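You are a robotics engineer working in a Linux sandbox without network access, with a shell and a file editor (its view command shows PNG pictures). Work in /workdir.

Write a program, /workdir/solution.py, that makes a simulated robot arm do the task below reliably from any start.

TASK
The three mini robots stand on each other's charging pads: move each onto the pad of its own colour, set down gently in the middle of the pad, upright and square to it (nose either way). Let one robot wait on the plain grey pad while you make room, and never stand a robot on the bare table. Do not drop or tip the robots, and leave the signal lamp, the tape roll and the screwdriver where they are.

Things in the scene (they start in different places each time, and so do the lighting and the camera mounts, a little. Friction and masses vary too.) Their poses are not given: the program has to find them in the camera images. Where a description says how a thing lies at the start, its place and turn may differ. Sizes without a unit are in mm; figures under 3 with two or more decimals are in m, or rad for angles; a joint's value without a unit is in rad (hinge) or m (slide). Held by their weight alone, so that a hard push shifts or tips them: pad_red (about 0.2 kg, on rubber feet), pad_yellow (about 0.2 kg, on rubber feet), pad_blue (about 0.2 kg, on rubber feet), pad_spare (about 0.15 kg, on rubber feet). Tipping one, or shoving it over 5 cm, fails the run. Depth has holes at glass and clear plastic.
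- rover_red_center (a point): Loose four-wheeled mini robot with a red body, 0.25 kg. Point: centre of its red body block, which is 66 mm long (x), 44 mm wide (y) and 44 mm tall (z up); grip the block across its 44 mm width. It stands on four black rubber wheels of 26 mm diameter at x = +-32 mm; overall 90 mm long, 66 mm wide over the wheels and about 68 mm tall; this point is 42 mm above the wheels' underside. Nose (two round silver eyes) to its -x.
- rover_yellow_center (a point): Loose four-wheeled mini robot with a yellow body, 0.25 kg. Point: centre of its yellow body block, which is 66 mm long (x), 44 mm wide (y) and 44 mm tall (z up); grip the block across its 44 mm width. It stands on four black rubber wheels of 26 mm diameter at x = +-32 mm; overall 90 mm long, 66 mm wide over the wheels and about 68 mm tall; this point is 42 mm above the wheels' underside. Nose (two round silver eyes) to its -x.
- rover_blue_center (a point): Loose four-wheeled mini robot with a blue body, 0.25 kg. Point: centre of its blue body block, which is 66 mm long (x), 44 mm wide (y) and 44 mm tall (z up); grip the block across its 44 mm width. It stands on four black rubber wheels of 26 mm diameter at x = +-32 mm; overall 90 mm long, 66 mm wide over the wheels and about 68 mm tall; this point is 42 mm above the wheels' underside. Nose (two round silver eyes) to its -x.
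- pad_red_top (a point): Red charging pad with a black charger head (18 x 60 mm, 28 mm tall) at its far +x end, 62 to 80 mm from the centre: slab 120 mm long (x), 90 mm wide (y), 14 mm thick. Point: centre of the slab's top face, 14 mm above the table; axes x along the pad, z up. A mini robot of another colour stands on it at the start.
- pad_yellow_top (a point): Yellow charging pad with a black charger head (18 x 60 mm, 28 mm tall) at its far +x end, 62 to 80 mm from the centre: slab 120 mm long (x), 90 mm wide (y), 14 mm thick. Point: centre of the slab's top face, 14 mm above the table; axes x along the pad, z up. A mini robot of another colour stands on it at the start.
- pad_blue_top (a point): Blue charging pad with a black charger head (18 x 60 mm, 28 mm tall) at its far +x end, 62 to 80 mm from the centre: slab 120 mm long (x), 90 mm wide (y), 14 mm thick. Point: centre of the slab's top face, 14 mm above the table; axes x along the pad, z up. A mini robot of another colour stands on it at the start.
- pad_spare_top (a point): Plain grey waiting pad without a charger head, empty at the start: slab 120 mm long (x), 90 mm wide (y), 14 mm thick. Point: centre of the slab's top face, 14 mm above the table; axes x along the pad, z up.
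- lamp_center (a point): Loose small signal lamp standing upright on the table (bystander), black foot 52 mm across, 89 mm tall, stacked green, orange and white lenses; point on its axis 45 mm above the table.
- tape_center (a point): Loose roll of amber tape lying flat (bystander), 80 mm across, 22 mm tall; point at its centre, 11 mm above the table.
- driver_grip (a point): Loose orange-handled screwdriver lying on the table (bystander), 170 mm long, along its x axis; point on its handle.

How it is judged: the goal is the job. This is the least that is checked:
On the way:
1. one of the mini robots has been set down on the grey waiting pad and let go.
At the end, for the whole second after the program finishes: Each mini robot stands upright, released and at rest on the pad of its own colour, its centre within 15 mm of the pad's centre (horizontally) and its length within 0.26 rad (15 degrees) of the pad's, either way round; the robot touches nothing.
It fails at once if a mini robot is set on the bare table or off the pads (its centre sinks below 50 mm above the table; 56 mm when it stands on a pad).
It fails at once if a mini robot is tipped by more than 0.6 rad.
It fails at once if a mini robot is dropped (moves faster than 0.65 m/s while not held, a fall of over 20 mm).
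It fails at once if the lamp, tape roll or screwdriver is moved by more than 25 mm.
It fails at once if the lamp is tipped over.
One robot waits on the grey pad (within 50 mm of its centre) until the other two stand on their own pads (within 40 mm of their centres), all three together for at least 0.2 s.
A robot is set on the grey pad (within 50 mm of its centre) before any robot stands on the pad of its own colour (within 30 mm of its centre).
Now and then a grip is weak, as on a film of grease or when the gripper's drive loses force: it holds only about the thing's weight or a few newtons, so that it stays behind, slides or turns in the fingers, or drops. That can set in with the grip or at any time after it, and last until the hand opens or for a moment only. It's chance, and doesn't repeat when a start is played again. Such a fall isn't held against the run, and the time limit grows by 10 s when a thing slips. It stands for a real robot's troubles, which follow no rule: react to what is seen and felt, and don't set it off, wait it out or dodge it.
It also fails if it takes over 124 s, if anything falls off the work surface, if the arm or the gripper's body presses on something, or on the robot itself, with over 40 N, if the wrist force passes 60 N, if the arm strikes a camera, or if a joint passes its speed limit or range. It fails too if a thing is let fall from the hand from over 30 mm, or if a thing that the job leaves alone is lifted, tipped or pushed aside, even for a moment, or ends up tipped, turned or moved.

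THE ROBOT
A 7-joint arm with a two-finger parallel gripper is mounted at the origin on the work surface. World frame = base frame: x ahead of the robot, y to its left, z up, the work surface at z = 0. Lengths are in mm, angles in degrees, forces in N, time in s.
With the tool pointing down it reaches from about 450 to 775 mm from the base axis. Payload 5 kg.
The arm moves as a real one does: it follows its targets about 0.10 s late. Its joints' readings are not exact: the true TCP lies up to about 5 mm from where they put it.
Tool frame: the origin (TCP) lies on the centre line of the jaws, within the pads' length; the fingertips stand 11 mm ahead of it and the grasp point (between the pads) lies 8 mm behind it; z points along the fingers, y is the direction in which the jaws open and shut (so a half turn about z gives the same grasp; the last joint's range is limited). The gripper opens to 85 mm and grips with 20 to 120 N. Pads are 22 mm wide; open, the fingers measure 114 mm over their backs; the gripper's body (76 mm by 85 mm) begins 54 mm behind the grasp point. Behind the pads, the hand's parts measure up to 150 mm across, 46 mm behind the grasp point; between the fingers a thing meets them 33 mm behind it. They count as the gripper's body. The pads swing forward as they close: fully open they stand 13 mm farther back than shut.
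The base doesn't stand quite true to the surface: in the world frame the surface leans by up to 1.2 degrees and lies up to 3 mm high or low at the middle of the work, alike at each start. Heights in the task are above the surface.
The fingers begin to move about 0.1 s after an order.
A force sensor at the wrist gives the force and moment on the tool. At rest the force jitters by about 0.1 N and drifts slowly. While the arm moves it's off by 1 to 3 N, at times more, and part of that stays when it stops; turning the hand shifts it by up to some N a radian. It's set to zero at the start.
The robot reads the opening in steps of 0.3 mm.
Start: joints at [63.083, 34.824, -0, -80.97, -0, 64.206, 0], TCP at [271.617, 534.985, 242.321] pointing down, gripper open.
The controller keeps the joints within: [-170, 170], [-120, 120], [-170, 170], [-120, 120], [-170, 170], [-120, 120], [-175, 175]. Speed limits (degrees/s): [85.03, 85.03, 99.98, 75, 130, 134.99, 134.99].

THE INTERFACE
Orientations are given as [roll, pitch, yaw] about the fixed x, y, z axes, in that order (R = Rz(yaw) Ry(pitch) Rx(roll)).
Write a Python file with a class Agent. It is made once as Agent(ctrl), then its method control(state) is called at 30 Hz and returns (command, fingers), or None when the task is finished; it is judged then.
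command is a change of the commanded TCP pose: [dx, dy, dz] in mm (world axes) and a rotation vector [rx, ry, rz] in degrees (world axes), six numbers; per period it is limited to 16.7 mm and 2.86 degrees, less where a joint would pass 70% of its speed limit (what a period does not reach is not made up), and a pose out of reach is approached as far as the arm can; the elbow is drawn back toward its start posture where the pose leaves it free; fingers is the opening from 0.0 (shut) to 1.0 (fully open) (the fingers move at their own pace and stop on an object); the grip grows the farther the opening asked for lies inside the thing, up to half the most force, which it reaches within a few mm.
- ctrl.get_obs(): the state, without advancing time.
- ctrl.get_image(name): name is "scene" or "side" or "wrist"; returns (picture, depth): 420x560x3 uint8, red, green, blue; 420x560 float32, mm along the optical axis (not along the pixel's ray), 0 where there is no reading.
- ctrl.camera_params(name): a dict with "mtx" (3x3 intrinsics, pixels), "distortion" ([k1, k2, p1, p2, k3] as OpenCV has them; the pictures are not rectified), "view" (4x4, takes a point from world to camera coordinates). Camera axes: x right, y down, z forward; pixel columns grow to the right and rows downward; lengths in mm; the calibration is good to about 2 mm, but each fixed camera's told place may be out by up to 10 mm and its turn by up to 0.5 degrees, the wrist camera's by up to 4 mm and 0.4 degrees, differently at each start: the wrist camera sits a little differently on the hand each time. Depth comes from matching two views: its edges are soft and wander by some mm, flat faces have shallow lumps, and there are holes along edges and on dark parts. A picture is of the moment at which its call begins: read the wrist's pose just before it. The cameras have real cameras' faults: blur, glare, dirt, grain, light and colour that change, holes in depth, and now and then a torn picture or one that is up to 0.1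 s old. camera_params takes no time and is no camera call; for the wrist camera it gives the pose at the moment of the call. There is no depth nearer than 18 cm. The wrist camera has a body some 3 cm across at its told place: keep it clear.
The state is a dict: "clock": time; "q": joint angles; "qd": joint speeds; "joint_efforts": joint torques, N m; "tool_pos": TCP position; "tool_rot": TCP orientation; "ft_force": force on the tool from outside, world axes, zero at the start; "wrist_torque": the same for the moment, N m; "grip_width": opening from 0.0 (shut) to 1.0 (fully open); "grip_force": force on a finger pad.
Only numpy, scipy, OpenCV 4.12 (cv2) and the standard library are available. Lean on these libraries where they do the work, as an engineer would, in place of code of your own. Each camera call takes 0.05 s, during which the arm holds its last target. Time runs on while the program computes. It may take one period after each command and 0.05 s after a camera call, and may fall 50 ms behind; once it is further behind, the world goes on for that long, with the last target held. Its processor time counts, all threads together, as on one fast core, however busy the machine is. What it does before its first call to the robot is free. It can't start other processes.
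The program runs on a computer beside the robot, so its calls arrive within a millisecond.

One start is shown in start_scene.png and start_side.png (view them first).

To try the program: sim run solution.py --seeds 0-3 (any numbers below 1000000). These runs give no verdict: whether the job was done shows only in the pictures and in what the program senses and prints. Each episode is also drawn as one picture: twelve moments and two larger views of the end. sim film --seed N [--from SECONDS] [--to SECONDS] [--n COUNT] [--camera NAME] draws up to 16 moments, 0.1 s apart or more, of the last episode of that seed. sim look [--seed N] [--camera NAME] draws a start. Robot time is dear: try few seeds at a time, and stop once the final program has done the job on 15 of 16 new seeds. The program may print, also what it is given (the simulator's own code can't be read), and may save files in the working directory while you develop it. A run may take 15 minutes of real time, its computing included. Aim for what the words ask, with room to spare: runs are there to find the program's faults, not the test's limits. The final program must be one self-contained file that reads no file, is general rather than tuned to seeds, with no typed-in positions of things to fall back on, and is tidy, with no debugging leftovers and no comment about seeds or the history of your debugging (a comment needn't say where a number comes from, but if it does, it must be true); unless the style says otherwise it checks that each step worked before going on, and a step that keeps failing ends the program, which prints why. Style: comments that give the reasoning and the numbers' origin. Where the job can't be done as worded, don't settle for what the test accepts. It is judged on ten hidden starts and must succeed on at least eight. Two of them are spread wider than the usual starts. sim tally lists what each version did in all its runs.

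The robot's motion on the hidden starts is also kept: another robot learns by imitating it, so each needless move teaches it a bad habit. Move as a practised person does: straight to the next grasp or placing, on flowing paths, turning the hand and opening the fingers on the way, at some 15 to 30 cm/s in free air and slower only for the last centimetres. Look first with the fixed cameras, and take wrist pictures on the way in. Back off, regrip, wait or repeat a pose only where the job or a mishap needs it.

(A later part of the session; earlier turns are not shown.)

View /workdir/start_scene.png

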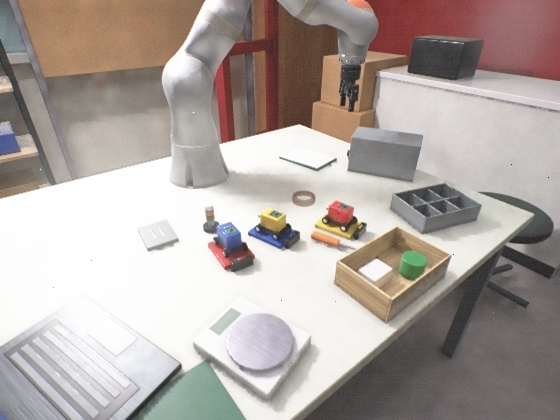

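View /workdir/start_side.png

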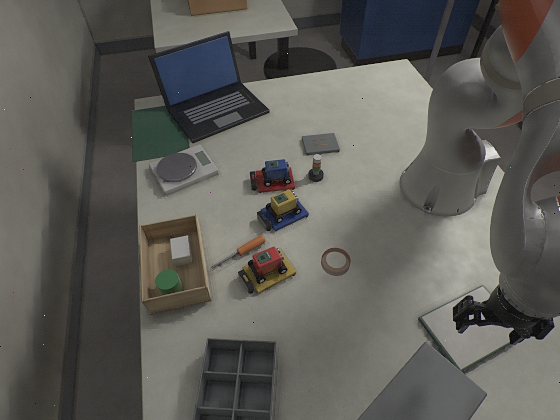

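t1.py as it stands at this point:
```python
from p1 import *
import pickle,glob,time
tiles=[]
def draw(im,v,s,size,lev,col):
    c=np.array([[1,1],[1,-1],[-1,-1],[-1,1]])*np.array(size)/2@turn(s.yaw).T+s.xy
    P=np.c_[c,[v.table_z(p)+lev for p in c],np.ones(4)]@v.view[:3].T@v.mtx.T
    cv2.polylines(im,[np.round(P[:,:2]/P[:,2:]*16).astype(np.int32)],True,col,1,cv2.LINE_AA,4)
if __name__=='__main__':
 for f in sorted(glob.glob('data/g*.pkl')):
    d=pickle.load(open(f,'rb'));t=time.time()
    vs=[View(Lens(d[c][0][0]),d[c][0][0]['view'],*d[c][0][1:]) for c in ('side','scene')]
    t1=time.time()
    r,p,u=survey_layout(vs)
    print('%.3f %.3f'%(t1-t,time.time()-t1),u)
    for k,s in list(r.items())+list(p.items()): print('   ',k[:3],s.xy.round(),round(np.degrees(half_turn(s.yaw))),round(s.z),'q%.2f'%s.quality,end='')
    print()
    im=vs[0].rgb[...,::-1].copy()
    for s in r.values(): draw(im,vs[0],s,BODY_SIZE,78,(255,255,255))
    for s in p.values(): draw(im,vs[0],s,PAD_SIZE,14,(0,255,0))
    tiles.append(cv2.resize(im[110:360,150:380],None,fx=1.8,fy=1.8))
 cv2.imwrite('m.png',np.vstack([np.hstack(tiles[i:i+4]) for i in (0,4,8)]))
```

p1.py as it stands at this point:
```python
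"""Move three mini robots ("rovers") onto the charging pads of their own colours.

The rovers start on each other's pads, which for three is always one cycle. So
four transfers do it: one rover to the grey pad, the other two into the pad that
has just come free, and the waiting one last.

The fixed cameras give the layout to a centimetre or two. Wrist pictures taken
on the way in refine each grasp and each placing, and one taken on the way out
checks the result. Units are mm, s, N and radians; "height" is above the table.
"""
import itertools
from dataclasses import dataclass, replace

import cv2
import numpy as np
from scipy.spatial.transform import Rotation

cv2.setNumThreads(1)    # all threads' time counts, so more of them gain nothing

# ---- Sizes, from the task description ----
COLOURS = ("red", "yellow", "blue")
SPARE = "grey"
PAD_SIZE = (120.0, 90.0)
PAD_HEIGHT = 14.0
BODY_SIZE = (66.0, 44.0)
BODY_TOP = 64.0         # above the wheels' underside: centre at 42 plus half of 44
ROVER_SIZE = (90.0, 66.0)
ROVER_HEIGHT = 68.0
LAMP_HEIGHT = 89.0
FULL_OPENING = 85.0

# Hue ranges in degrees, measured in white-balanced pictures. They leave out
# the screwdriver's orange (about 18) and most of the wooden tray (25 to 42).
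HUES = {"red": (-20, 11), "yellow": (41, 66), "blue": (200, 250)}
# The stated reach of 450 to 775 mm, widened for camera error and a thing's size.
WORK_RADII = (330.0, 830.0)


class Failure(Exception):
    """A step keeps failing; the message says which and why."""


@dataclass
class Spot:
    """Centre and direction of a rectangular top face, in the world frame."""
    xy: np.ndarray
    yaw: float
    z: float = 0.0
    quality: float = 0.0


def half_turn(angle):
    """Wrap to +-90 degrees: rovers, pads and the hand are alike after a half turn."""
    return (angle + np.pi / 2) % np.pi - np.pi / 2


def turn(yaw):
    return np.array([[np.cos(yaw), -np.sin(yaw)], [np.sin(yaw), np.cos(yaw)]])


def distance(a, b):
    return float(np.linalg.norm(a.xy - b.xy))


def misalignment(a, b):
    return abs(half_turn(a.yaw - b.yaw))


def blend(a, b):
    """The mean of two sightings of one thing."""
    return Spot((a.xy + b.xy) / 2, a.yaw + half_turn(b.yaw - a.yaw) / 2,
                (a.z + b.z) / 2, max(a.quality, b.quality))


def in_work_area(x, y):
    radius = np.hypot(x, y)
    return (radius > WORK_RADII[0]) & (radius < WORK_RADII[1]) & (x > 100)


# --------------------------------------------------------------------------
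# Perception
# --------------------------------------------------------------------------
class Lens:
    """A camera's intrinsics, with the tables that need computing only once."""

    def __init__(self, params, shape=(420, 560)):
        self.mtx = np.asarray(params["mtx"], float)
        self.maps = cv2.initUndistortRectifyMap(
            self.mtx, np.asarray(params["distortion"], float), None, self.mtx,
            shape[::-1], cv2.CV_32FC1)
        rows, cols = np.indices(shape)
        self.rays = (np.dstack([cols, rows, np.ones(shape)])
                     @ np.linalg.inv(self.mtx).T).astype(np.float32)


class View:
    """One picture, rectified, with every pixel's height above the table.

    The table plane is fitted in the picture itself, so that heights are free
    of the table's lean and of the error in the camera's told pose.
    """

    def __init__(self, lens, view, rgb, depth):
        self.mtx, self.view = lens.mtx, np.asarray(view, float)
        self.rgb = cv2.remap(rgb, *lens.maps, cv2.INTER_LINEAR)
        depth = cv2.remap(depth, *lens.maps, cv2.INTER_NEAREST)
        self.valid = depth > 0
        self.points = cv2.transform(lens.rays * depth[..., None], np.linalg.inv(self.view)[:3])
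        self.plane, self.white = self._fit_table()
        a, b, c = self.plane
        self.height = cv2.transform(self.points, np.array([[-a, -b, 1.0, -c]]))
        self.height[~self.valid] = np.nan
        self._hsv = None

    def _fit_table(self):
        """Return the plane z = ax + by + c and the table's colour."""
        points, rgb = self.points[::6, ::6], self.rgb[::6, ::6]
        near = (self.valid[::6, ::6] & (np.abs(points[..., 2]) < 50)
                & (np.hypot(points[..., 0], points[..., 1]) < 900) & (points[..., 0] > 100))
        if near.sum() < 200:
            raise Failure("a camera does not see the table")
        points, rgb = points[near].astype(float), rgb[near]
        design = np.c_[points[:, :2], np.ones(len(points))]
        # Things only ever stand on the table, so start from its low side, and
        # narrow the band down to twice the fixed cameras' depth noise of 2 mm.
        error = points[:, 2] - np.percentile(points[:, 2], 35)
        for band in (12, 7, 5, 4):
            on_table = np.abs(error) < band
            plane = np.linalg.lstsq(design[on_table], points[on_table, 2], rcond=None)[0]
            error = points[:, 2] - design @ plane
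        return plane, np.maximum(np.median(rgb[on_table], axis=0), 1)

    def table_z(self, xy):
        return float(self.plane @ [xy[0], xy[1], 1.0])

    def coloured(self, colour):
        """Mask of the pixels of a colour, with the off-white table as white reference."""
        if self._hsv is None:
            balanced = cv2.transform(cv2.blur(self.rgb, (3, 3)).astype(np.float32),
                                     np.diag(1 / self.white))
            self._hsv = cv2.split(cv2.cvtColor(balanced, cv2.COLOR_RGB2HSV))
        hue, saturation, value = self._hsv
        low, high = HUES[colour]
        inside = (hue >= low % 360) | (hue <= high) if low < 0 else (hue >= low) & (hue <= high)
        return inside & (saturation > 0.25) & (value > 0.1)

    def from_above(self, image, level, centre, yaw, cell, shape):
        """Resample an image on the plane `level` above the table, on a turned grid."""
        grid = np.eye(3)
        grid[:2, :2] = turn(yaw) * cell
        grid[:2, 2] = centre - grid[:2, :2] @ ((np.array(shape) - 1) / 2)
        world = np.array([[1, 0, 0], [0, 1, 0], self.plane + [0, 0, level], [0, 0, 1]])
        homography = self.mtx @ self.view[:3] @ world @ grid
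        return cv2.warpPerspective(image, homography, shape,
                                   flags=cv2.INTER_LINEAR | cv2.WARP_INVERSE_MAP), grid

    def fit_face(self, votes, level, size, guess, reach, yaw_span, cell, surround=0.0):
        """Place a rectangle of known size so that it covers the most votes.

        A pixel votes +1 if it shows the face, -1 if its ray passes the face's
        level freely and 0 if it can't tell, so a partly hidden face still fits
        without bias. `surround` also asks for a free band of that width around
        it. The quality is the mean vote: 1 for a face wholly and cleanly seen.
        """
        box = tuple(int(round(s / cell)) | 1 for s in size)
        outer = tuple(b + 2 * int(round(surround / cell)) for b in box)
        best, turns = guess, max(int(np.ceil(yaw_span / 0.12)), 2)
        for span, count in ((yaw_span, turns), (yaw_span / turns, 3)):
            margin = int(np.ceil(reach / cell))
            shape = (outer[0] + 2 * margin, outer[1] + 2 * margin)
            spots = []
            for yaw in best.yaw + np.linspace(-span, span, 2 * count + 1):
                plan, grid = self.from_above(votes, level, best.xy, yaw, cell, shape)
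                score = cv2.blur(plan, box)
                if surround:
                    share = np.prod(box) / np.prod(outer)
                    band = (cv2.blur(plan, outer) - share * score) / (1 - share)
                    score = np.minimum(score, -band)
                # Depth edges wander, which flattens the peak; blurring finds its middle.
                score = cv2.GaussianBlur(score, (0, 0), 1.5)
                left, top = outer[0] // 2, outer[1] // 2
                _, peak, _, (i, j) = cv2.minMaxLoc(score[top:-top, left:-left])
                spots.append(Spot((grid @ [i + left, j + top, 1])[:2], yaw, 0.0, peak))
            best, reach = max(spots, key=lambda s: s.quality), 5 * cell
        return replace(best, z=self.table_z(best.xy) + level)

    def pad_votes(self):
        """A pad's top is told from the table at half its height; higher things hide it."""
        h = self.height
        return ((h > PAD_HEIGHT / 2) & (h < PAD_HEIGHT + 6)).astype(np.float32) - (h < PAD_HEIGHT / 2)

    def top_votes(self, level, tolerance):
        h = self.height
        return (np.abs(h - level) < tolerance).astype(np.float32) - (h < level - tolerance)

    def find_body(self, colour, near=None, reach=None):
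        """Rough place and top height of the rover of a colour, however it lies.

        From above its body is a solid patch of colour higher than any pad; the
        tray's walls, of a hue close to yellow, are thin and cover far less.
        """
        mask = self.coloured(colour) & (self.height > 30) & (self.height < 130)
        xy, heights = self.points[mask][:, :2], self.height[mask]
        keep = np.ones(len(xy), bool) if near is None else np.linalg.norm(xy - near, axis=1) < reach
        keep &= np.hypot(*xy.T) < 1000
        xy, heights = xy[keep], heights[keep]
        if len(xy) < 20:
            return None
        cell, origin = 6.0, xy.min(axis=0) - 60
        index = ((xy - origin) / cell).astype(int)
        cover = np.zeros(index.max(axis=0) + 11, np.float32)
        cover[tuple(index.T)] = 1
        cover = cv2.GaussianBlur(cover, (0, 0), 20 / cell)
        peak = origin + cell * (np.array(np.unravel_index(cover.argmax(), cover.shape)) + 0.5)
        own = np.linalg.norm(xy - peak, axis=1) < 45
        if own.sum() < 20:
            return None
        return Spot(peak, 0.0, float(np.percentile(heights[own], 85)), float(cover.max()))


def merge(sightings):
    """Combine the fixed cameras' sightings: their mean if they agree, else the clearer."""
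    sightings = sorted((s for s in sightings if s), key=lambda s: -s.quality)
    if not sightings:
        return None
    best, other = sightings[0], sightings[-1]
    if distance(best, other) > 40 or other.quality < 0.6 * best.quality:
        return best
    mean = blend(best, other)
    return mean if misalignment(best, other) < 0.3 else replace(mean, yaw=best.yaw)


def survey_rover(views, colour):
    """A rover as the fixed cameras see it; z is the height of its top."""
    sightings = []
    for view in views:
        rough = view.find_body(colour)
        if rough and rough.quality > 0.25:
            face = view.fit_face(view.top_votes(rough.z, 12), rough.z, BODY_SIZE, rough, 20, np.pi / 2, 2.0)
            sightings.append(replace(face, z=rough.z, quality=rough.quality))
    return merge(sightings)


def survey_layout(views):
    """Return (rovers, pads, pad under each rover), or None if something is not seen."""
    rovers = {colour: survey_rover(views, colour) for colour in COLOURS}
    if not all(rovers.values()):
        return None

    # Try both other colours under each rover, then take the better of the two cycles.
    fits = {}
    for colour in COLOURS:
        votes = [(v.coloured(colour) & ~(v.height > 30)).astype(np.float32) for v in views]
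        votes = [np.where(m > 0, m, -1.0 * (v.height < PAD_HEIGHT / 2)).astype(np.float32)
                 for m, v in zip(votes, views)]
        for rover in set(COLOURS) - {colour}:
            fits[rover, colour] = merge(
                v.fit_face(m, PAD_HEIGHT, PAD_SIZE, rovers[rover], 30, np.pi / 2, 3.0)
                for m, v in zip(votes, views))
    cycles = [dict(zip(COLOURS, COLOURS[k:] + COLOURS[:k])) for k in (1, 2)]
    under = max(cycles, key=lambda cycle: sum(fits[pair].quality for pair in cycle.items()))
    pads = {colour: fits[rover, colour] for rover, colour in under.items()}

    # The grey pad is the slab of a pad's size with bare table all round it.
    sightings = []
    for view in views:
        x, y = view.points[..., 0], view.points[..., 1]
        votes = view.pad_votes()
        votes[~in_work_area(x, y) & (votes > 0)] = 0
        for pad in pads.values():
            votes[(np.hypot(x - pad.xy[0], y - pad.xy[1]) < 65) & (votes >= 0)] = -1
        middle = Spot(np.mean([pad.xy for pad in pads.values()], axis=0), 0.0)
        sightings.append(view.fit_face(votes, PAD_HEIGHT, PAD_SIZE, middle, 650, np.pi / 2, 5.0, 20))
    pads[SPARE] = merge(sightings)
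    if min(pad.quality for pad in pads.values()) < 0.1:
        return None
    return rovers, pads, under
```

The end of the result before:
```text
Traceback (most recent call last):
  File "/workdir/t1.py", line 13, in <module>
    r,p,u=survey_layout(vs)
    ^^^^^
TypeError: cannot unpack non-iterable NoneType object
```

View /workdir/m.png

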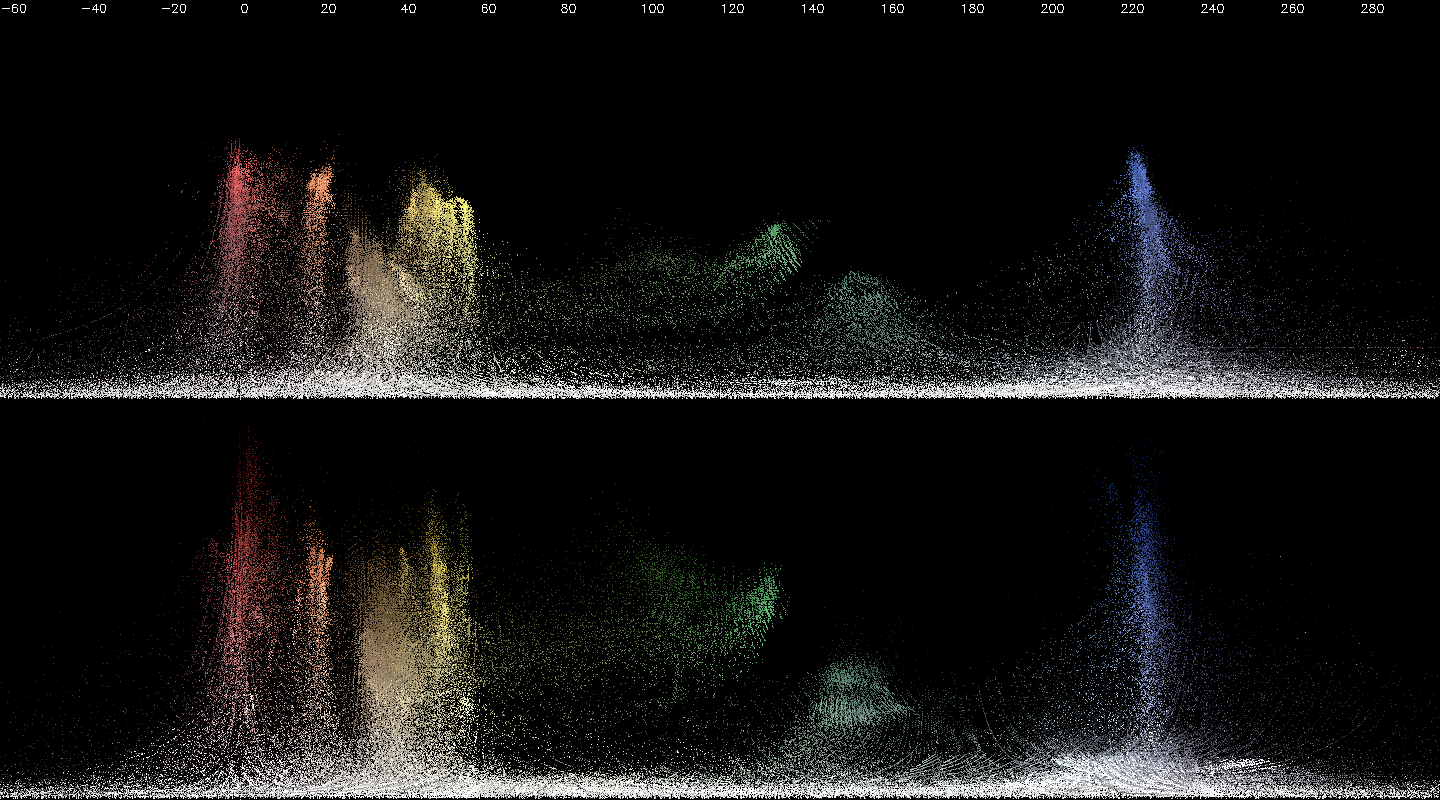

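```bash
cd /workdir; cat > t2.py <<'E'
from p1 import *
import pickle,glob,time
np.set_printoptions(precision=3,suppress=True)
for f in sorted(glob.glob('data/g*.pkl'))[:12]:
    d=pickle.load(open(f,'rb'));t=time.time()
    vs=[View(Lens(d[c][0][0]),d[c][0][0]['view'],*d[c][0][1:]) for c in ('side','scene')]
    for v in vs:
        print(v.plane,[(s.xy.round().tolist(),round(s.z),round(s.quality,2)) if s else None for s in [v.find_body(c) for c in COLOURS]])
E
python3 t2.py
```

```text
[  0.024   0.013 -22.856] [([495.0, 65.0], 77, 0.49), ([661.0, 250.0], 78, 0.57), ([638.0, -710.0], 115, 0.84)]
[ 0.016  0.018 -9.374] [None, ([662.0, 230.0], 75, 0.49), ([630.0, -103.0], 78, 0.62)]
[ 0.017  0.002 -3.494] [([454.0, -33.0], 77, 0.48), ([484.0, 200.0], 76, 0.52), ([621.0, -709.0], 114, 0.73)]
[  0.017   0.007 -20.39 ] [([478.0, -50.0], 75, 0.36), ([500.0, 191.0], 80, 0.44), ([701.0, -680.0], 88, 0.42)]
[ 0.01   0.012 -9.741] [([511.0, -208.0], 73, 0.42), ([496.0, 241.0], 77, 0.5), ([615.0, -709.0], 114, 0.78)]
[0.011 0.015 1.663] [([499.0, -225.0], 79, 0.53), ([527.0, 224.0], 73, 0.49), ([575.0, -63.0], 76, 0.58)]
[ 0.012  0.008 -5.059] [([516.0, 89.0], 75, 0.54), ([474.0, -25.0], 77, 0.45), ([564.0, -731.0], 115, 0.72)]
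[  0.017   0.014 -14.638] [([544.0, 65.0], 75, 0.38), ([503.0, -42.0], 76, 0.43), ([525.0, -282.0], 79, 0.57)]
[  0.018   0.014 -15.178] [([544.0, -11.0], 75, 0.55), ([566.0, -246.0], 72, 0.38), ([665.0, -708.0], 117, 0.73)]
[ 0.012  0.006 -7.922] [([572.0, -41.0], 72, 0.23), ([548.0, -267.0], 77, 0.51), ([577.0, 206.0], 78, 0.42)]
[ 0.016  0.01  -8.694] [([678.0, -121.0], 75, 0.48), ([342.0, -287.0], 73, 0.47), ([609.0, -718.0], 118, 0.78)]
[ 0.012  0.012 -6.217] [([663.0, -134.0], 78, 0.57), ([358.0, -294.0], 75, 0.26), ([586.0, 85.0], 79, 0.64)]
[  0.013   0.014 -13.237] [([427.0, 129.0], 78, 0.54), ([509.0, 238.0], 76, 0.57), ([585.0, -731.0], 116, 0.75)]
[0.012 0.01  2.672] [([444.0, 108.0], 76, 0.45), ([524.0, 221.0], 73, 0.55), ([454.0, -190.0], 73, 0.3)]
[ 0.022  0.009 -8.441] [([551.0, -15.0], 77, 0.44), ([612.0, 289.0], 77, 0.55), ([644.0, -693.0], 116, 0.75)]
[ 0.019  0.011 -7.353] [([556.0, -39.0], 78, 0.49), ([617.0, 274.0], 73, 0.55), ([531.0, 116.0], 78, 0.52)]
[0.017 0.012 2.693] [([557.0, -273.0], 76, 0.51), ([668.0, -96.0], 76, 0.5), ([588.0, -722.0], 114, 0.77)]
[ 0.013  0.009 -6.457] [([568.0, -304.0], 73, 0.26), ([645.0, -124.0], 77, 0.5), ([496.0, 8.0], 74, 0.57)]
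[  0.014   0.015 -12.019] [([549.0, 165.0], 77, 0.5), ([375.0, -300.0], 80, 0.42), ([596.0, -711.0], 115, 0.77)]
[  0.019   0.014 -13.576] [([571.0, 155.0], 79, 0.39), ([853.0, 220.0], 49, 0.23), ([582.0, -85.0], 80, 0.58)]
[  0.013   0.016 -25.433] [([536.0, -178.0], 76, 0.49), ([611.0, 188.0], 76, 0.53), ([603.0, -728.0], 116, 0.7)]
[ 0.019  0.016 -7.054] [([568.0, -187.0], 73, 0.3), ([838.0, 213.0], 50, 0.37), ([472.0, -333.0], 78, 0.49)]
[ 0.014  0.006 -1.255] [([589.0, -118.0], 76, 0.47), ([596.0, 178.0], 76, 0.47), ([588.0, -736.0], 117, 0.75)]
[  0.021   0.004 -18.633] [([604.0, -124.0], 77, 0.49), ([637.0, 171.0], 76, 0.51), ([505.0, 57.0], 75, 0.56)]
```

```bash
cd /workdir; python3 - <<'E'
s=open('p1.py').read()
s=s.replace("""        keep = np.ones(len(xy), bool) if near is None else np.linalg.norm(xy - near, axis=1) < reach
        keep &= np.hypot(*xy.T) < 1000
""","""        keep = in_work_area(*xy.T) if near is None else np.linalg.norm(xy - near, axis=1) < reach
""").replace("self.height < 130","self.height < 100")
open('p1.py','w').write(s)
E
python3 t1.py
```

View /workdir/m.png

```text
0.020 0.143 {'red': 'yellow', 'yellow': 'blue', 'blue': 'red'}
    red [509.  64.] -11 77 q0.49    yel [670. 242.] -5 77 q0.57    blu [ 639. -101.] -13 77 q0.61    yel [511.  60.] -15 9 q0.47    blu [668. 240.] -12 15 q0.40    red [ 643. -104.] -15 9 q0.37    gre [ 463. -215.] 4 4 q0.68
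0.020 0.144 {'red': 'yellow', 'yellow': 'blue', 'blue': 'red'}
    red [468. -40.] -5 76 q0.48    yel [504. 194.] -4 78 q0.52    blu [ 512. -190.] 9 78 q0.53    yel [469. -38.] -11 10 q0.37    blu [509. 197.] 0 12 q0.41    red [ 514. -193.] 2 10 q0.47    gre [ 317. -319.] 18 6 q0.63
0.014 0.144 {'red': 'yellow', 'yellow': 'blue', 'blue': 'red'}
    red [ 522. -218.] 4 76 q0.51    yel [516. 230.] -24 75 q0.50    blu [571. -58.] -15 77 q0.59    yel [ 526. -214.] 9 12 q0.51    blu [511. 230.] -18 19 q0.40    red [563. -59.] -16 15 q0.43    gre [566.  83.] -14 17 q0.68
0.015 0.146 {'red': 'yellow', 'yellow': 'blue', 'blue': 'red'}
    red [538.  83.] -12 75 q0.54    yel [495. -32.] 7 76 q0.45    blu [ 536. -266.] 24 77 q0.57    yel [545.  84.] -2 13 q0.46    blu [497. -36.] -1 11 q0.39    red [ 537. -264.] 15 9 q0.52    gre [499. 346.] -2 15 q0.66
0.014 0.142 {'red': 'yellow', 'yellow': 'blue', 'blue': 'red'}
    red [550. -12.] -28 75 q0.55    yel [ 562. -260.] -3 75 q0.51    blu [563. 215.] -17 78 q0.54    yel [553. -13.] -13 9 q0.48    blu [ 564. -248.] -8 6 q0.51    red [572. 207.] -6 13 q0.59    gre [418. 148.] 10 10 q0.62
0.015 0.145 {'red': 'yellow', 'yellow': 'blue', 'blue': 'red'}
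    red [ 683. -127.] 5 77 q0.57    yel [ 342. -287.] 0 73 q0.47    blu [591.  88.] -12 78 q0.63    yel [ 685. -133.] 11 15 q0.53    blu [ 344. -286.] -7 8 q0.29    red [589.  82.] -10 16 q0.58    gre [602. 302.] 6 18 q0.66
0.014 0.148 {'red': 'yellow', 'yellow': 'blue', 'blue': 'red'}
    red [448. 117.] -12 77 q0.54    yel [527. 232.] -9 74 q0.57    blu [ 438. -184.] -18 76 q0.30    yel [453. 113.] -11 16 q0.50    blu [530. 229.] -2 25 q0.44    red [ 437. -187.] -14 4 q0.28    gre [558. -51.] -1 15 q0.70
0.014 0.145 {'red': 'yellow', 'yellow': 'blue', 'blue': 'red'}
    red [568. -30.] -14 78 q0.49    yel [623. 287.] 32 75 q0.55    blu [535. 129.] -4 78 q0.52    yel [568. -30.] -6 18 q0.44    blu [636. 272.] 13 22 q0.58    red [545. 110.] -2 18 q0.62    gre [ 396. -300.] 13 11 q0.71
0.013 0.147 {'red': 'yellow', 'yellow': 'blue', 'blue': 'red'}
    red [ 562. -272.] -15 76 q0.51    yel [ 673. -112.] 6 76 q0.50    blu [506.  21.] -24 76 q0.59    yel [ 561. -275.] -13 23 q0.47    blu [ 676. -111.] 1 21 q0.46    red [509.  15.] -16 20 q0.45    gre [491. 169.] 10 21 q0.72
0.015 0.144 {'red': 'yellow', 'yellow': 'blue', 'blue': 'red'}
    red [571. 163.] 18 78 q0.50    yel [ 375. -302.] 2 80 q0.42    blu [589. -79.] -14 77 q0.61    yel [585. 154.] 14 14 q0.69    blu [ 390. -316.] -4 3 q0.27    red [595. -82.] -13 10 q0.47    gre [542. 287.] 13 14 q0.67
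0.016 0.146 {'red': 'yellow', 'yellow': 'blue', 'blue': 'red'}
    red [ 552. -179.] 16 75 q0.49    yel [623. 174.] -6 77 q0.53    blu [ 477. -322.] 3 76 q0.50    yel [ 559. -171.] 14 -7 q0.42    blu [617. 170.] -15 11 q0.38    red [ 476. -321.] 10 0 q0.41    gre [471.  65.] 10 6 q0.70
0.015 0.147 {'red': 'yellow', 'yellow': 'blue', 'blue': 'red'}
    red [ 610. -122.] -14 77 q0.49    yel [622. 174.] -14 76 q0.51    blu [489.  59.] 5 76 q0.57    yel [ 611. -126.] -5 14 q0.45    blu [625. 177.] -10 16 q0.48    red [494.  58.] 10 13 q0.60    gre [ 353. -323.] -5 9 q0.66
```

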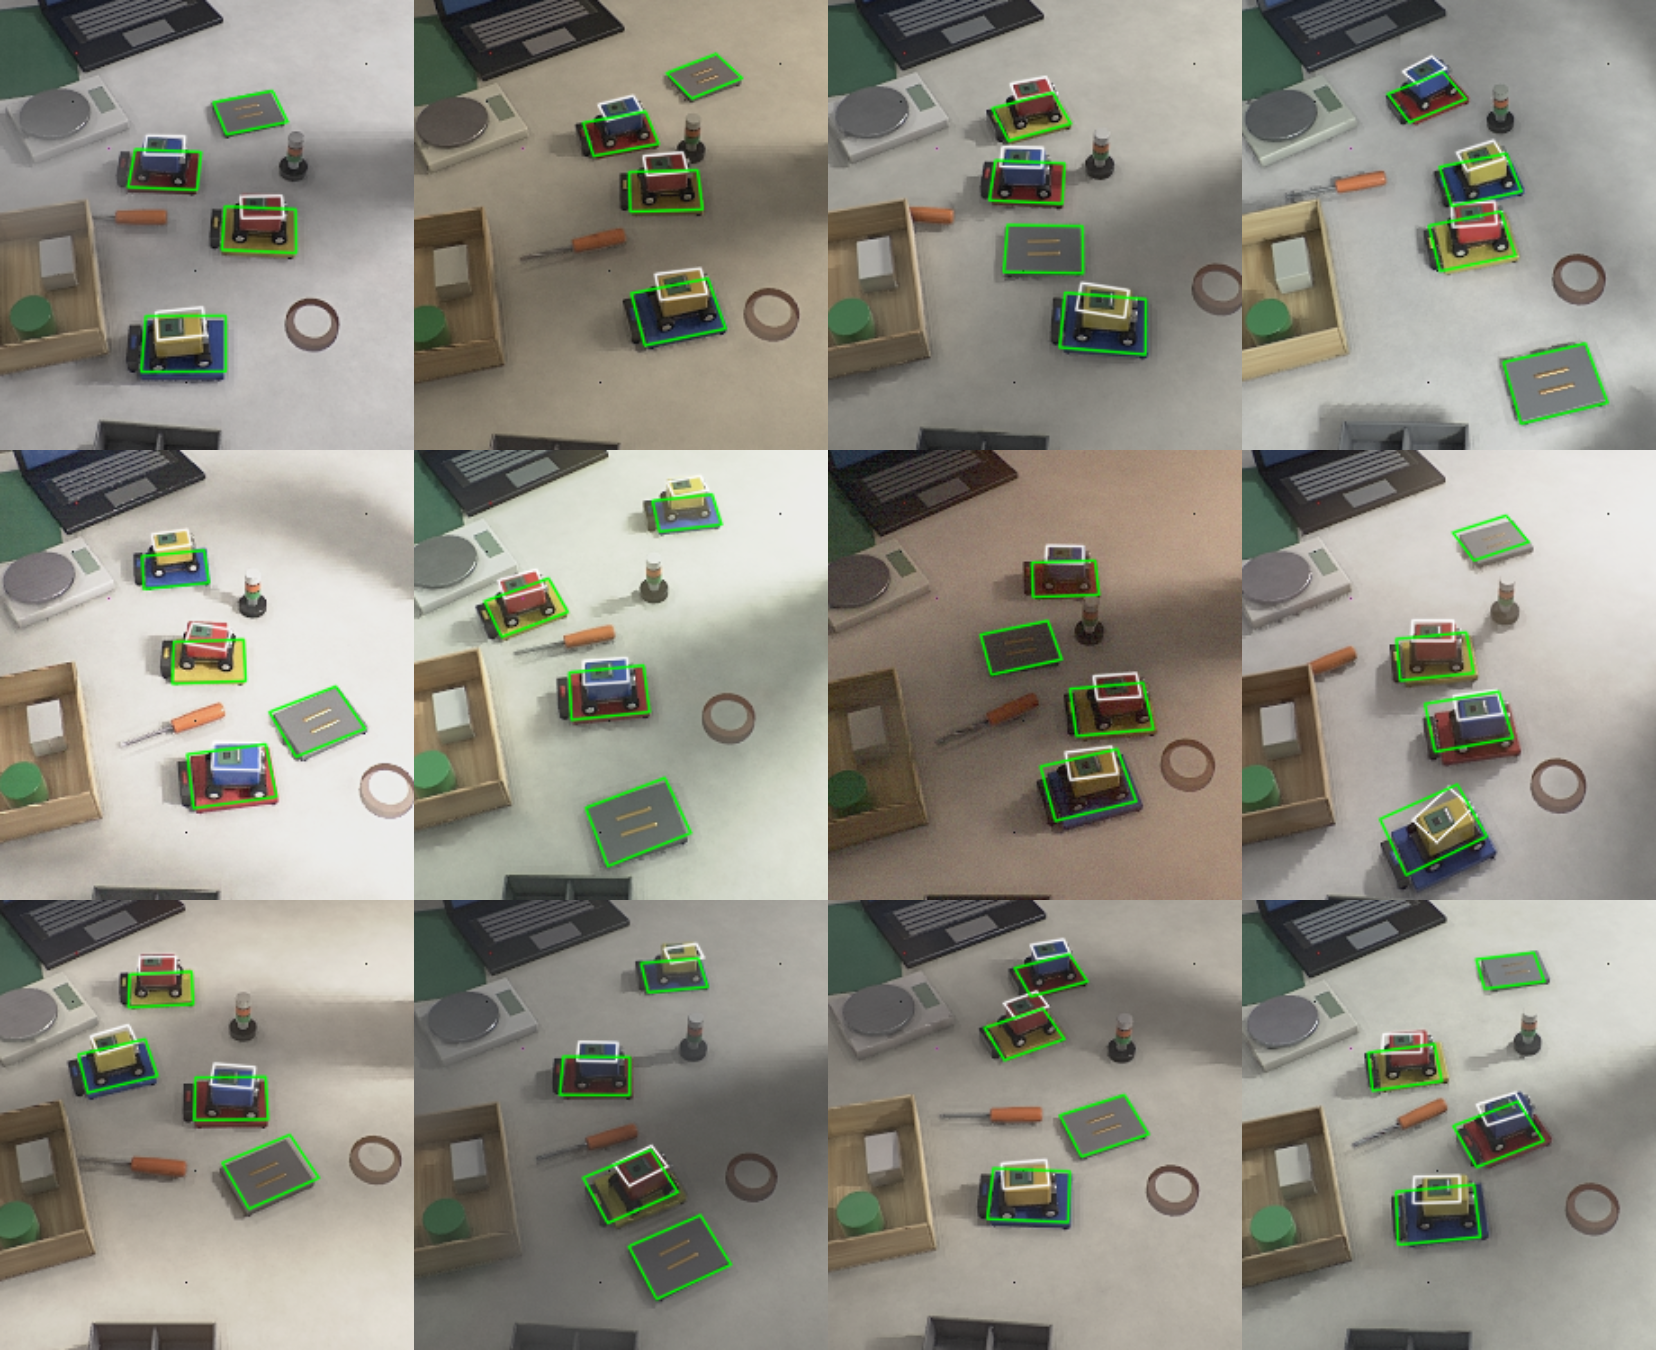

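```bash
cd /workdir; cat > p2.py <<'E'


def fixed_obstacles(views, rovers):
    """Rows of (x, y, height) for what stands higher than a pad, the rovers apart."""
    rows = []
    for view in views:
        mask = (view.height > 40) & (view.height < 200)
        xy, heights = view.points[mask][:, :2], view.height[mask]
        keep = (np.hypot(*xy.T) > 250) & (np.hypot(*xy.T) < 900)
        for rover in rovers:
            local = np.abs((xy - rover.xy) @ turn(rover.yaw))
            keep &= np.any(local > np.array(ROVER_SIZE) / 2 + 18, axis=1)
        cells, index, count = np.unique(np.round(xy[keep] / 12) @ [1, 1j], return_inverse=True,
                                        return_counts=True)
        # Soft depth edges shorten thin things, so count each as at least the lamp's height.
        tops = np.full(len(cells), LAMP_HEIGHT)
        np.maximum.at(tops, index, heights[keep])
        rows.append(np.c_[12 * cells.real, 12 * cells.imag, tops][count >= 3])
    return np.vstack(rows)


def wrist_rover(view, colour, guess):
    rough = view.find_body(colour, guess.xy, 90)
    if rough is None:
        return None
    face = view.fit_face(view.top_votes(rough.z, 6), rough.z, BODY_SIZE,
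                         replace(guess, xy=rough.xy), 24, 0.6, 1.0)
    return face if face.quality > 0.7 else None


def wrist_pad(view, guess):
    face = view.fit_face(view.pad_votes(), PAD_HEIGHT, PAD_SIZE, guess, 36, 0.36, 1.2)
    return face if face.quality > 0.15 else None


def consensus(sightings):
    """The mean of the latest two sightings that agree, or None.

    A picture may be 0.1 s old or torn, and is then wrong by what the hand moved
    meanwhile; two taken at different speeds agree only if both are sound.
    """
    for a, b in itertools.combinations([s for s in reversed(sightings) if s], 2):
        if distance(a, b) < 4 and abs(a.z - b.z) < 4 and misalignment(a, b) < 0.1:
            return blend(a, b)
    return None


# --------------------------------------------------------------------------
# Motion
# --------------------------------------------------------------------------
PERIOD = 1 / 30
LAG = 0.1               # of the arm and of the fingers
CAMERA_TIME = 0.05
TRAVEL_SPEED = 280.0
LIFT_SPEED = 220.0
TOUCH_SPEED = 20.0
TURN_SPEED = 1.0
RAMP = 0.4
MIN_RADIUS = 440.0
Z = np.array([0, 0, 1.0, 0, 0, 0])


def orientation(pose):
    """A hand pose is (x, y, z, lean about x, lean about y, yaw), the tool pointing down."""
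    return Rotation.from_rotvec([pose[3], pose[4], 0]) * Rotation.from_euler("xz", [np.pi, pose[5]])


@dataclass
class Stroke:
    """One smooth shift of the pose: speed rises as a half cosine, holds, and falls."""
    shift: np.ndarray
    start: float
    duration: float
    ramp: float
    bow: np.ndarray = 0.0    # sideways bulge at the middle

    @classmethod
    def at_speed(cls, shift, start, speed, ramp=RAMP):
        cruise = max(np.linalg.norm(shift[:3]) / speed, np.linalg.norm(shift[3:]) / TURN_SPEED)
        # A stroke too short to reach the speed keeps the acceleration and shortens its ramps.
        ramp = max(min(ramp, np.sqrt(cruise * ramp)), 0.1)
        return cls(shift, start, max(cruise, ramp) + ramp, ramp)

    @property
    def end(self):
        return self.start + self.duration

    def share(self, time):
        def covered(t):
            rise = np.clip(t, 0, self.ramp)
            return (rise - self.ramp / np.pi * np.sin(np.pi * rise / self.ramp)) / 2 + np.maximum(t - self.ramp, 0)
        cruise = self.duration - self.ramp
        return (covered(time - self.start) - covered(time - self.start - cruise)) / cruise

    def offset(self, share):
        return np.multiply.outer(share, self.shift) + np.multiply.outer(4 * share * (1 - share), self.bow + 0 * self.shift)


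class Path:
    """The commanded pose as a sum of strokes.

    Strokes that overlap in time round the corners, and a correction from a
    picture is just one more stroke, so the hand never has to stop for it.
    """

    def __init__(self, pose):
        self.base, self.strokes = pose, []

    def at(self, time):
        return self.base + sum(s.offset(s.share(time)) for s in self.strokes)

    @property
    def goal(self):
        return self.base + sum(s.shift for s in self.strokes)

    @property
    def end(self):
        return max((s.end for s in self.strokes), default=0.0)

    def add(self, stroke):
        self.strokes.append(stroke)
        return stroke

    def brake(self, time, duration=0.2):
        """Give up the planned strokes and slow to rest from the present velocity."""
        pose = self.at(time)
        velocity = (pose - self.at(time - 0.01)) / 0.01
        # The second half of a stroke whose peak speed is the present one.
        stroke = Stroke(velocity * duration, time - duration, 2 * duration, duration)
        self.base, self.strokes = pose - stroke.shift / 2, [stroke]


# --------------------------------------------------------------------------
# The job
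# --------------------------------------------------------------------------
GRIP_DEPTH = 26.0
HANG = BODY_TOP - GRIP_DEPTH
FINGERTIPS = 11.0
OPEN = 66 / FULL_OPENING
SHUT = 30 / FULL_OPENING
CLEARANCE = 25.0
LOOK_HEIGHT = 170.0
MIN_LOOK_HEIGHT = 135.0


class Agent:
    def __init__(self, ctrl):
        self.ctrl = ctrl
        self.lenses = {name: Lens(ctrl.camera_params(name)) for name in ("side", "scene", "wrist")}
        self.state = ctrl.get_obs()
        self.sent = np.r_[self.state["tool_pos"], 0, 0, np.radians(self.state["tool_rot"][2])]
        self.path = Path(self.sent.copy())
        self.fingers = 1.0
        self.script = self.job()

    def control(self, state):
        self.state = state
        try:
            return next(self.script, None)
        except Failure as failure:
            print("Stopped:", failure)
            return None

    @property
    def now(self):
        return self.ctrl.get_obs()["clock"]

    @property
    def opening(self):
        return self.state["grip_width"] * FULL_OPENING

    def tick(self, lead=0.0):
        step = self.path.at(self.now + PERIOD + lead) - self.sent
        step /= max(1.0, np.linalg.norm(step[:3]) / 13.0, np.linalg.norm(step[3:]) / 0.045)
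        before, self.sent = self.sent, self.sent + step
        rotation = (orientation(self.sent) * orientation(before).inv()).as_rotvec(degrees=True)
        yield np.r_[step[:3], rotation], self.fingers

    def until(self, time, stop=lambda: False):
        while self.now < time:
            if stop():
                return True
            yield from self.tick()
        return False

    def look(self, name):
        view = self.ctrl.camera_params(name)["view"]
        return View(self.lenses[name], view, *self.ctrl.get_image(name))

    def glance(self):
        yield from self.tick(CAMERA_TIME / 2)
        return self.look("wrist")

    def table_z(self, xy):
        return float(self.plane @ [xy[0], xy[1], 1.0])

    def hand_pose(self, spot, z):
        yaw = self.path.goal[5]
        return np.r_[spot.xy, z, self.plane[1], -self.plane[0], yaw + half_turn(spot.yaw - yaw)]

    def obstacles(self, held):
        rows = [self.clutter]
        outline = np.array(list(itertools.product((-0.5, 0, 0.5), repeat=2)))
        for colour, rover in self.rovers.items():
            if colour != held:
                rows.append(np.c_[outline * [80, 50] @ turn(rover.yaw).T + rover.xy,
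                                  np.full(len(outline), PAD_HEIGHT + ROVER_HEIGHT)])
        return np.vstack(rows)

    def hop(self, goal, held=None, over=0.0):
        """Plan an arc to `goal`: up, across and down, overlapping as far as is clear."""
        now = self.now
        start = self.path.goal
        across = Stroke.at_speed((goal - start) * (1 - Z), 0.0, TRAVEL_SPEED)
        shares = np.linspace(0, 1, 61)
        line = start + across.offset(shares)
        radii = np.hypot(line[:, 0], line[:, 1])
        lack = (min(MIN_RADIUS, radii[0], radii[-1]) - radii)[1:-1] / (4 * shares * (1 - shares))[1:-1]
        if lack.max() > 0:
            nearest = radii.argmin()
            across.bow = np.r_[line[nearest, :2] / radii[nearest] * lack.max(), 0, 0, 0, 0]

        times = np.linspace(0, across.duration, 50)
        line = start + across.offset(across.share(times))
        things = self.obstacles(held)
        things = things[np.linalg.norm(things[:, :2] - line[25, :2], axis=1) < np.linalg.norm(across.shift[:2]) / 2 + 150]
        away = things[None, :, :2] - line[:, None, :2]
        cos, sin = np.cos(line[:, 5:]), np.sin(line[:, 5:])
        beneath = ((np.abs(away[..., 0] * cos + away[..., 1] * sin) < (45 if held else 20) + 20)
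                   & (np.abs(away[..., 1] * cos - away[..., 0] * sin) < 50 + 20))
        tops = np.where(beneath, things[:, 2], 0).max(axis=1, initial=28.0)
        ground = line[:, :2] @ self.plane[:2] + self.plane[2]
        needed = ground + tops + (HANG if held else FINGERTIPS) + CLEARANCE
        # Within 3 mm of either end the hand is simply going straight up or down.
        ends = np.minimum(np.linalg.norm(line[:, :2] - start[:2], axis=1),
                          np.linalg.norm(line[:, :2] - goal[:2], axis=1))
        needed = np.minimum(needed, max(start[2], goal[2]) + 1e3 * np.maximum(ends - 3, 0))
        needed[ends < 3] = -np.inf
        apex = max(needed.max() + 5, start[2], goal[2], self.table_z(goal) + over)

        up = Stroke.at_speed((apex - start[2]) * Z, now, LIFT_SPEED, 0.3)
        down = Stroke.at_speed((goal[2] - apex) * Z, 0.0, LIFT_SPEED)
        delay = next(d for d in np.arange(0, 5, 0.02)
                     if np.all(start[2] + up.shift[2] * up.share(now + d + times) >= needed))
        across.start = now + delay
        overlap = next(o for o in np.arange(min(0.45, across.duration), -0.03, -0.02)
                       if np.all(apex + down.shift[2] * down.share(times - across.duration + o) >= needed))
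        down.start = max(across.end - overlap, up.end - 0.2)
        for stroke in (up, across, down):
            self.path.add(stroke)
        return up, across, down

    def steer(self, goal):
        self.path.add(Stroke.at_speed(goal - self.path.goal, self.now, 100.0, 0.3))

    def job(self):
        views = [self.look("side"), self.look("scene")]
        self.rovers, self.pads, under = survey_layout(views)
        for colour, pad in under.items():
            self.rovers[colour].yaw = self.pads[pad].yaw
        self.plane = np.mean([v.plane for v in views], axis=0)
        self.clutter = fixed_obstacles(views, self.rovers.values())
        for rover in self.rovers.values():
            rover.z = self.table_z(rover.xy) + PAD_HEIGHT + BODY_TOP

        def transfers(first):
            second = under[first]
            return [(first, SPARE), (second, second), (under[second], under[second]), (first, first)]

        def length(plan):
            places = {colour: rover.xy for colour, rover in self.rovers.items()}
            points = [self.sent[:2]]
            for colour, pad in plan:
                points += [places[colour], self.pads[pad].xy]
                places[colour] = self.pads[pad].xy
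            return np.linalg.norm(np.diff(points, axis=0), axis=1).sum()

        for colour, pad in min(map(transfers, COLOURS), key=length):
            yield from self.pick(colour, under[colour])
            yield from self.place(colour, pad)
            under[colour] = pad
        self.path.add(Stroke.at_speed(100 * Z, self.now, LIFT_SPEED))
        yield from self.until(self.path.end + LAG)
        self.look('wrist')

    def pick(self, colour, pad):
        rover = self.rovers[colour]
        self.fingers = OPEN
        up, across, down = self.hop(self.hand_pose(rover, rover.z - GRIP_DEPTH), over=LOOK_HEIGHT)
        seen, pads = [], []
        for time in (-0.4, -0.15, 0.05):
            yield from self.until(across.end + time)
            view = yield from self.glance()
            seen.append(wrist_rover(view, colour, rover))
            pads.append(wrist_pad(view, self.pads[pad]))
            print('%.2f' % self.now, colour, self.state['tool_pos'].round(), seen[-1], pads[-1])
            best = consensus(seen) or seen[-1]
            if best:
                self.steer(self.hand_pose(best, best.z - GRIP_DEPTH))
        if not consensus(seen):
            print('no consensus')
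        self.rovers[colour] = best
        self.pads[pad] = consensus(pads) or pads[-1]
        yield from self.until(self.path.end - 0.1)
        self.fingers = SHUT
        yield from self.until(self.now + 1.5, lambda: self.state["grip_force"] > 30)
        print('%.2f grip' % self.now, self.opening, self.state['grip_force'], self.state['ft_force'])
        self.look('wrist')

    def place(self, colour, name):
        pad = self.pads[name]
        up, across, down = self.hop(self.hand_pose(pad, pad.z + HANG + 8), held=colour)
        seen = []
        for time in (-0.5, -0.25, -0.0):
            yield from self.until(across.end + time)
            view = yield from self.glance()
            seen.append(wrist_pad(view, pad))
            print('%.2f' % self.now, name, self.state['tool_pos'].round(), seen[-1], self.opening, self.state['ft_force'])
            best = consensus(seen)
            if best and name == SPARE:
                self.pads[name] = best
                self.steer(self.hand_pose(best, best.z + HANG + 8))
        creep = self.path.add(Stroke.at_speed(-20 * Z, self.path.end - 0.2, TOUCH_SPEED, 0.15))
        yield from self.until(creep.start + 0.2)
        base = self.state["ft_force"][2]
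        hit = yield from self.until(creep.end + LAG, lambda: self.state["ft_force"][2] > base + 3)
        print('%.2f touch' % self.now, hit, self.state['tool_pos'][2] - self.pads[name].z - HANG, base, self.state['ft_force'])
        pose = self.sent.copy()
        pose[2] = self.state['tool_pos'][2]
        self.path = Path(pose)
        self.fingers = OPEN
        yield from self.until(self.now + 1.5, lambda: self.opening > 50)
        self.rovers[colour] = replace(self.pads[name], z=self.pads[name].z + BODY_TOP)
E
cat > wrap.py <<'E'


# ---- dev logging ----
import pickle as _pk, time as _tm, os as _os
class _Ctl:
    def __init__(s,c,f): s.c=c; s.f=f; s.p=None
    def get_obs(s): return s.c.get_obs()
    def camera_params(s,n): return s.c.camera_params(n)
    def get_image(s,n):
        st=s.c.get_obs(); p=s.c.camera_params(n); r=s.c.get_image(n)
        _pk.dump(('im',n,st,p,r[0],r[1]),s.f); s.f.flush(); return r
_A=Agent
class Agent(_A):
    def __init__(s,c):
        s._n='/workdir/logs/%d.pkl'%_tm.time_ns(); s._f=open(s._n,'wb'); print('LOG',s._n)
        super().__init__(_Ctl(c,s._f))
    def control(s,st):
        r=super().control(st)
        _pk.dump(('st',st,s.sent.copy(),s.fingers),s._f); s._f.flush()
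        return r
np.set_printoptions(precision=1,suppress=True)
Spot.__repr__=lambda s:'[%.1f %.1f y%.1f z%.1f q%.2f]'%(*s.xy,np.degrees(half_turn(s.yaw)),s.z,s.quality)
E
mkdir -p logs; cat p1.py p2.py wrap.py > dev.py; sim run dev.py --seeds 0-1
```

```text
seed 0: ran (21.27 s, 0.12 s of it while the program computed)
  peaks (forces smoothed over 0.04 s; joint_speed as a share of its limit): {'wrist_N': 44.14, 'joint_speed': 0.47}
  printed:
    LOG /workdir/logs/1799224130590344839.pkl
    1.74 yellow [472. 284. 242.] [513.9 230.0 y-18.2 z81.4 q0.71] [514.0 228.4 y-15.9 z16.5 q0.31]
    1.99 yellow [507. 239. 225.] [513.7 228.3 y-18.2 z81.3 q0.70] [514.0 228.5 y-15.9 z16.6 q0.30]
    2.21 yellow [514. 230. 181.] [514.4 227.7 y-18.2 z81.2 q0.71] [512.5 227.6 y-15.9 z16.4 q0.30]
    3.01 grip 43.21264637002342 39.422006607055664 [  2.9 -16.4  23.2]
    3.88 grey [537. 166. 100.] [573.7 76.2 y-11.6 z15.4 q0.90] 42.89016393442623 [ 7.4 -7.7 -2.1]
    4.12 grey [560. 104. 100.] [571.1 75.6 y-11.6 z15.5 q0.55] 42.89016393442623 [  8.  -11.   -0.6]
    4.38 grey [570.  79.  81.] [570.8 74.4 y-11.6 z15.5 q0.26] 42.89016393442623 [ 6.2 -8.  -1.6]
    4.88 touch True 1.2565535134900614 -2.638613254813727 [ 6.4 -7.4  5.2]
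    5.92 blue [571.  13. 169.] [572.4 -61.1 y-14.9 z78.8 q0.73] [566.3 -65.1 y-17.1 z13.9 q0.24]
    6.17 blue [572. -47. 155.] [571.3 -62.9 y-14.9 z79.1 q0.72] [564.8 -65.9 y-17.1 z14.0 q0.28]
    6.39 blue [572. -61. 112.] None [564.8 -65.9 y-14.9 z13.9 q0.27]
    6.89 grip 43.21264637002342 42.04762637615204 [ 4.1 -7.3 21.8]
    8.22 blue [533. 131. 154.] [511.4 226.1 y-15.9 z16.7 q0.58] 43.21264637002342 [ 6.3 -8.3 -2.2]
    8.47 blue [520. 196. 150.] [511.4 226.1 y-15.9 z16.2 q0.22] 43.21264637002342 [ 5.8 -6.6  0.6]
    8.72 blue [514. 227. 111.] [512.1 228.4 y-18.2 z16.0 q0.25] 43.21264637002342 [ 6.3 -7.9 -1.6]
    9.36 touch True 0.33568112128030236 -2.7028923848425412 [ -0.8 -11.6  35.3]
    11.51 red [ 520. -148.  168.] [523.3 -224.5 y4.0 z76.7 q0.77] [525.7 -224.3 y8.6 z11.8 q0.31]
    11.76 red [ 522. -208.  153.] [522.0 -225.7 y4.0 z76.6 q0.74] [525.7 -224.3 y8.6 z11.8 q0.32]
    11.97 red [ 523. -225.  110.] None [524.5 -224.5 y8.6 z11.7 q0.31]
    12.47 grip 43.21264637002342 41.238335967063904 [ 1.2  1.4 25.8]
    13.34 red [ 541. -156.   97.] [562.9 -67.9 y-16.0 z14.3 q0.92] 42.89016393442623 [ 6.8 -7.2 -3.4]
    13.59 red [558. -92.  96.] [564.4 -67.0 y-16.0 z14.2 q0.37] 42.89016393442623 [ 7.  -4.1 -2. ]
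    13.84 red [565. -66.  78.] [564.8 -65.9 y-16.0 z13.9 q0.22] 42.89016393442623 [ 6.3 -8.3 -1.4]
    14.28 touch True 1.0071518999445175 -2.8402962169492603 [-0.9 -8.  28. ]
    15.36 yellow [568.   6. 171.] [570.2 72.2 y-11.6 z80.6 q0.75] [570.7 73.8 y-11.6 z15.9 q0.31]
    15.61 yellow [570.  62. 158.] [570.8 74.0 y-11.6 z80.2 q0.70] [571.0 75.0 y-11.6 z15.5 q0.32]
    15.82 yellow [570.  72. 115.] None [571.0 75.0 y-9.3 z15.4 q0.30]
    16.32 grip 43.21264637002342 39.679051637649536 [  3.  -13.9  17.3]
    17.73 yellow [ 539. -134.  152.] [526.1 -223.0 y8.6 z11.7 q0.87] 42.89016393442623 [ 5.6 -3.6 -2.4]
    17.98 yellow [ 529. -199.  146.] [525.1 -224.4 y8.6 z11.7 q0.40] 42.89016393442623 [ 5.2 -6.3  1. ]
    18.23 yellow [ 525. -224.  103.] [525.1 -224.4 y6.3 z11.8 q0.24] 42.89016393442623 [ 5.2 -5.6 -1.8]
    18.79 touch True 1.1934429232047492 -2.97709732007837 [ 5.2 -2.4 13.6]
seed 1: ran (24.02 s, 0.17 s of it while the program computed)
  peaks (forces smoothed over 0.04 s; joint_speed as a share of its limit): {'wrist_N': 46.16, 'joint_speed': 0.46}
  printed:
    LOG /workdir/logs/1799224130564457860.pkl
    2.26 red [505. 139. 242.] [535.4 83.8 y-5.7 z80.5 q0.71] [542.6 87.1 y-3.4 z15.7 q0.33]
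    2.51 red [533.  91. 226.] None [541.3 86.0 y-3.4 z15.5 q0.34]
    2.69 red [536.  84. 192.] None [541.3 84.8 y-3.4 z15.3 q0.34]
    no consensus
    3.56 grip 43.21264637002342 39.28236901760101 [-8.3  4.6 17.1]
    4.76 grey [520. 254.  97.] [500.1 344.3 y-2.3 z16.9 q0.73] 42.89016393442623 [-5.5 -2.8 -3. ]
    5.01 grey [514. 319.  97.] [501.3 344.3 y0.0 z16.7 q0.18] 42.89016393442623 [-7.6  1.1 -2.2]
    5.26 grey [509. 345.  82.] [501.3 345.5 y0.0 z16.7 q0.16] 42.89016393442623 [-4.9  0.4 -2.2]
    5.72 touch True 1.9075368148648337 -3.089408191341414 [-7.2 -1.7  6.1]
    7.64 yellow [496.  34. 167.] [493.3 -30.6 y5.7 z78.0 q0.75] [494.3 -37.0 y1.1 z13.3 q0.28]
    7.89 yellow [495. -21. 150.] [493.1 -32.6 y5.7 z77.8 q0.73] [493.1 -38.2 y1.1 z13.2 q0.32]
    8.07 yellow [494. -31. 116.] [493.0 -32.8 y5.7 z77.6 q0.71] [493.1 -38.2 y1.1 z13.0 q0.30]
    8.61 grip 43.21264637002342 40.23159921169281 [-9.1  3.3 19.6]
    9.31 yellow [506.  -3.  95.] [538.8 84.3 y-3.4 z14.9 q0.87] 43.21264637002342 [-6.4 -2.7 -1.7]
    9.56 yellow [530.  57.  95.] [541.3 85.4 y-3.4 z14.9 q0.40] 43.21264637002342 [-5.9  1.5 -2.3]
    9.81 yellow [541.  85.  81.] [541.3 85.4 y-3.4 z14.8 q0.25] 43.21264637002342 [-6.   0.3 -0.6]
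    10.31 touch True 0.05583164272033514 -3.8627480306938007 [-14.9  -2.1  36.6]
    12.16 blue [ 538. -201.  165.] None [531.4 -268.7 y17.3 z11.5 q0.31]
    12.41 blue [ 538. -258.  148.] [530.7 -272.8 y21.9 z76.1 q0.75] [529.4 -270.5 y15.0 z11.2 q0.30]
    12.59 blue [ 537. -268.  112.] [531.1 -273.5 y21.9 z75.8 q0.72] [529.4 -270.5 y17.3 z11.1 q0.29]
    13.12 grip 43.21264637002342 39.76727306842804 [-9.5  6.2 20.6]
    14.22 blue [ 508. -132.   93.] [490.8 -40.7 y1.1 z12.8 q0.84] 43.21264637002342 [-3.8 -1.6 -1.5]
    14.47 blue [498. -67.  93.] [493.1 -39.4 y3.4 z13.0 q0.29] 43.21264637002342 [-5.9  1.7 -2.4]
    14.72 blue [493. -39.  76.] [493.2 -38.2 y3.4 z13.0 q0.24] 43.21264637002342 [-5.6  0.4 -2.6]
    15.16 touch True 0.7575961320622611 -3.622696391737606 [-12.4  -0.7  27.8]
    17.11 red [500. 281. 171.] [502.0 346.9 y0.0 z81.9 q0.76] [500.1 344.9 y0.0 z17.0 q0.28]
    17.36 red [502. 337. 153.] [503.2 347.5 y0.0 z81.6 q0.74] [501.3 346.1 y0.0 z16.8 q0.27]
    17.54 red [502. 347. 117.] None [500.1 346.1 y0.0 z16.6 q0.26]
    18.04 grip 43.21264637002342 39.81277585029602 [-8.   4.3 13.1]
    20.48 red [ 526. -179.  150.] [531.4 -268.7 y16.1 z11.5 q0.91] 43.21264637002342 [-3.8  0.8 -3.7]
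    20.73 red [ 529. -245.  143.] [529.4 -270.5 y16.1 z11.3 q0.45] 43.21264637002342 [-5.4 -3.4  0.4]
    20.98 red [ 529. -270.  100.] [529.1 -269.4 y16.1 z11.0 q0.27] 43.21264637002342 [-4.8 -2.2 -2. ]
    21.54 touch True 1.0399672564940659 -3.683196496053729 [-5.3  1.5 11.3]
seed 0 drawn, picture: /workdir/pics/film_16_0.png
seed 1 drawn, picture: /workdir/pics/film_16_1.png
2 run
```

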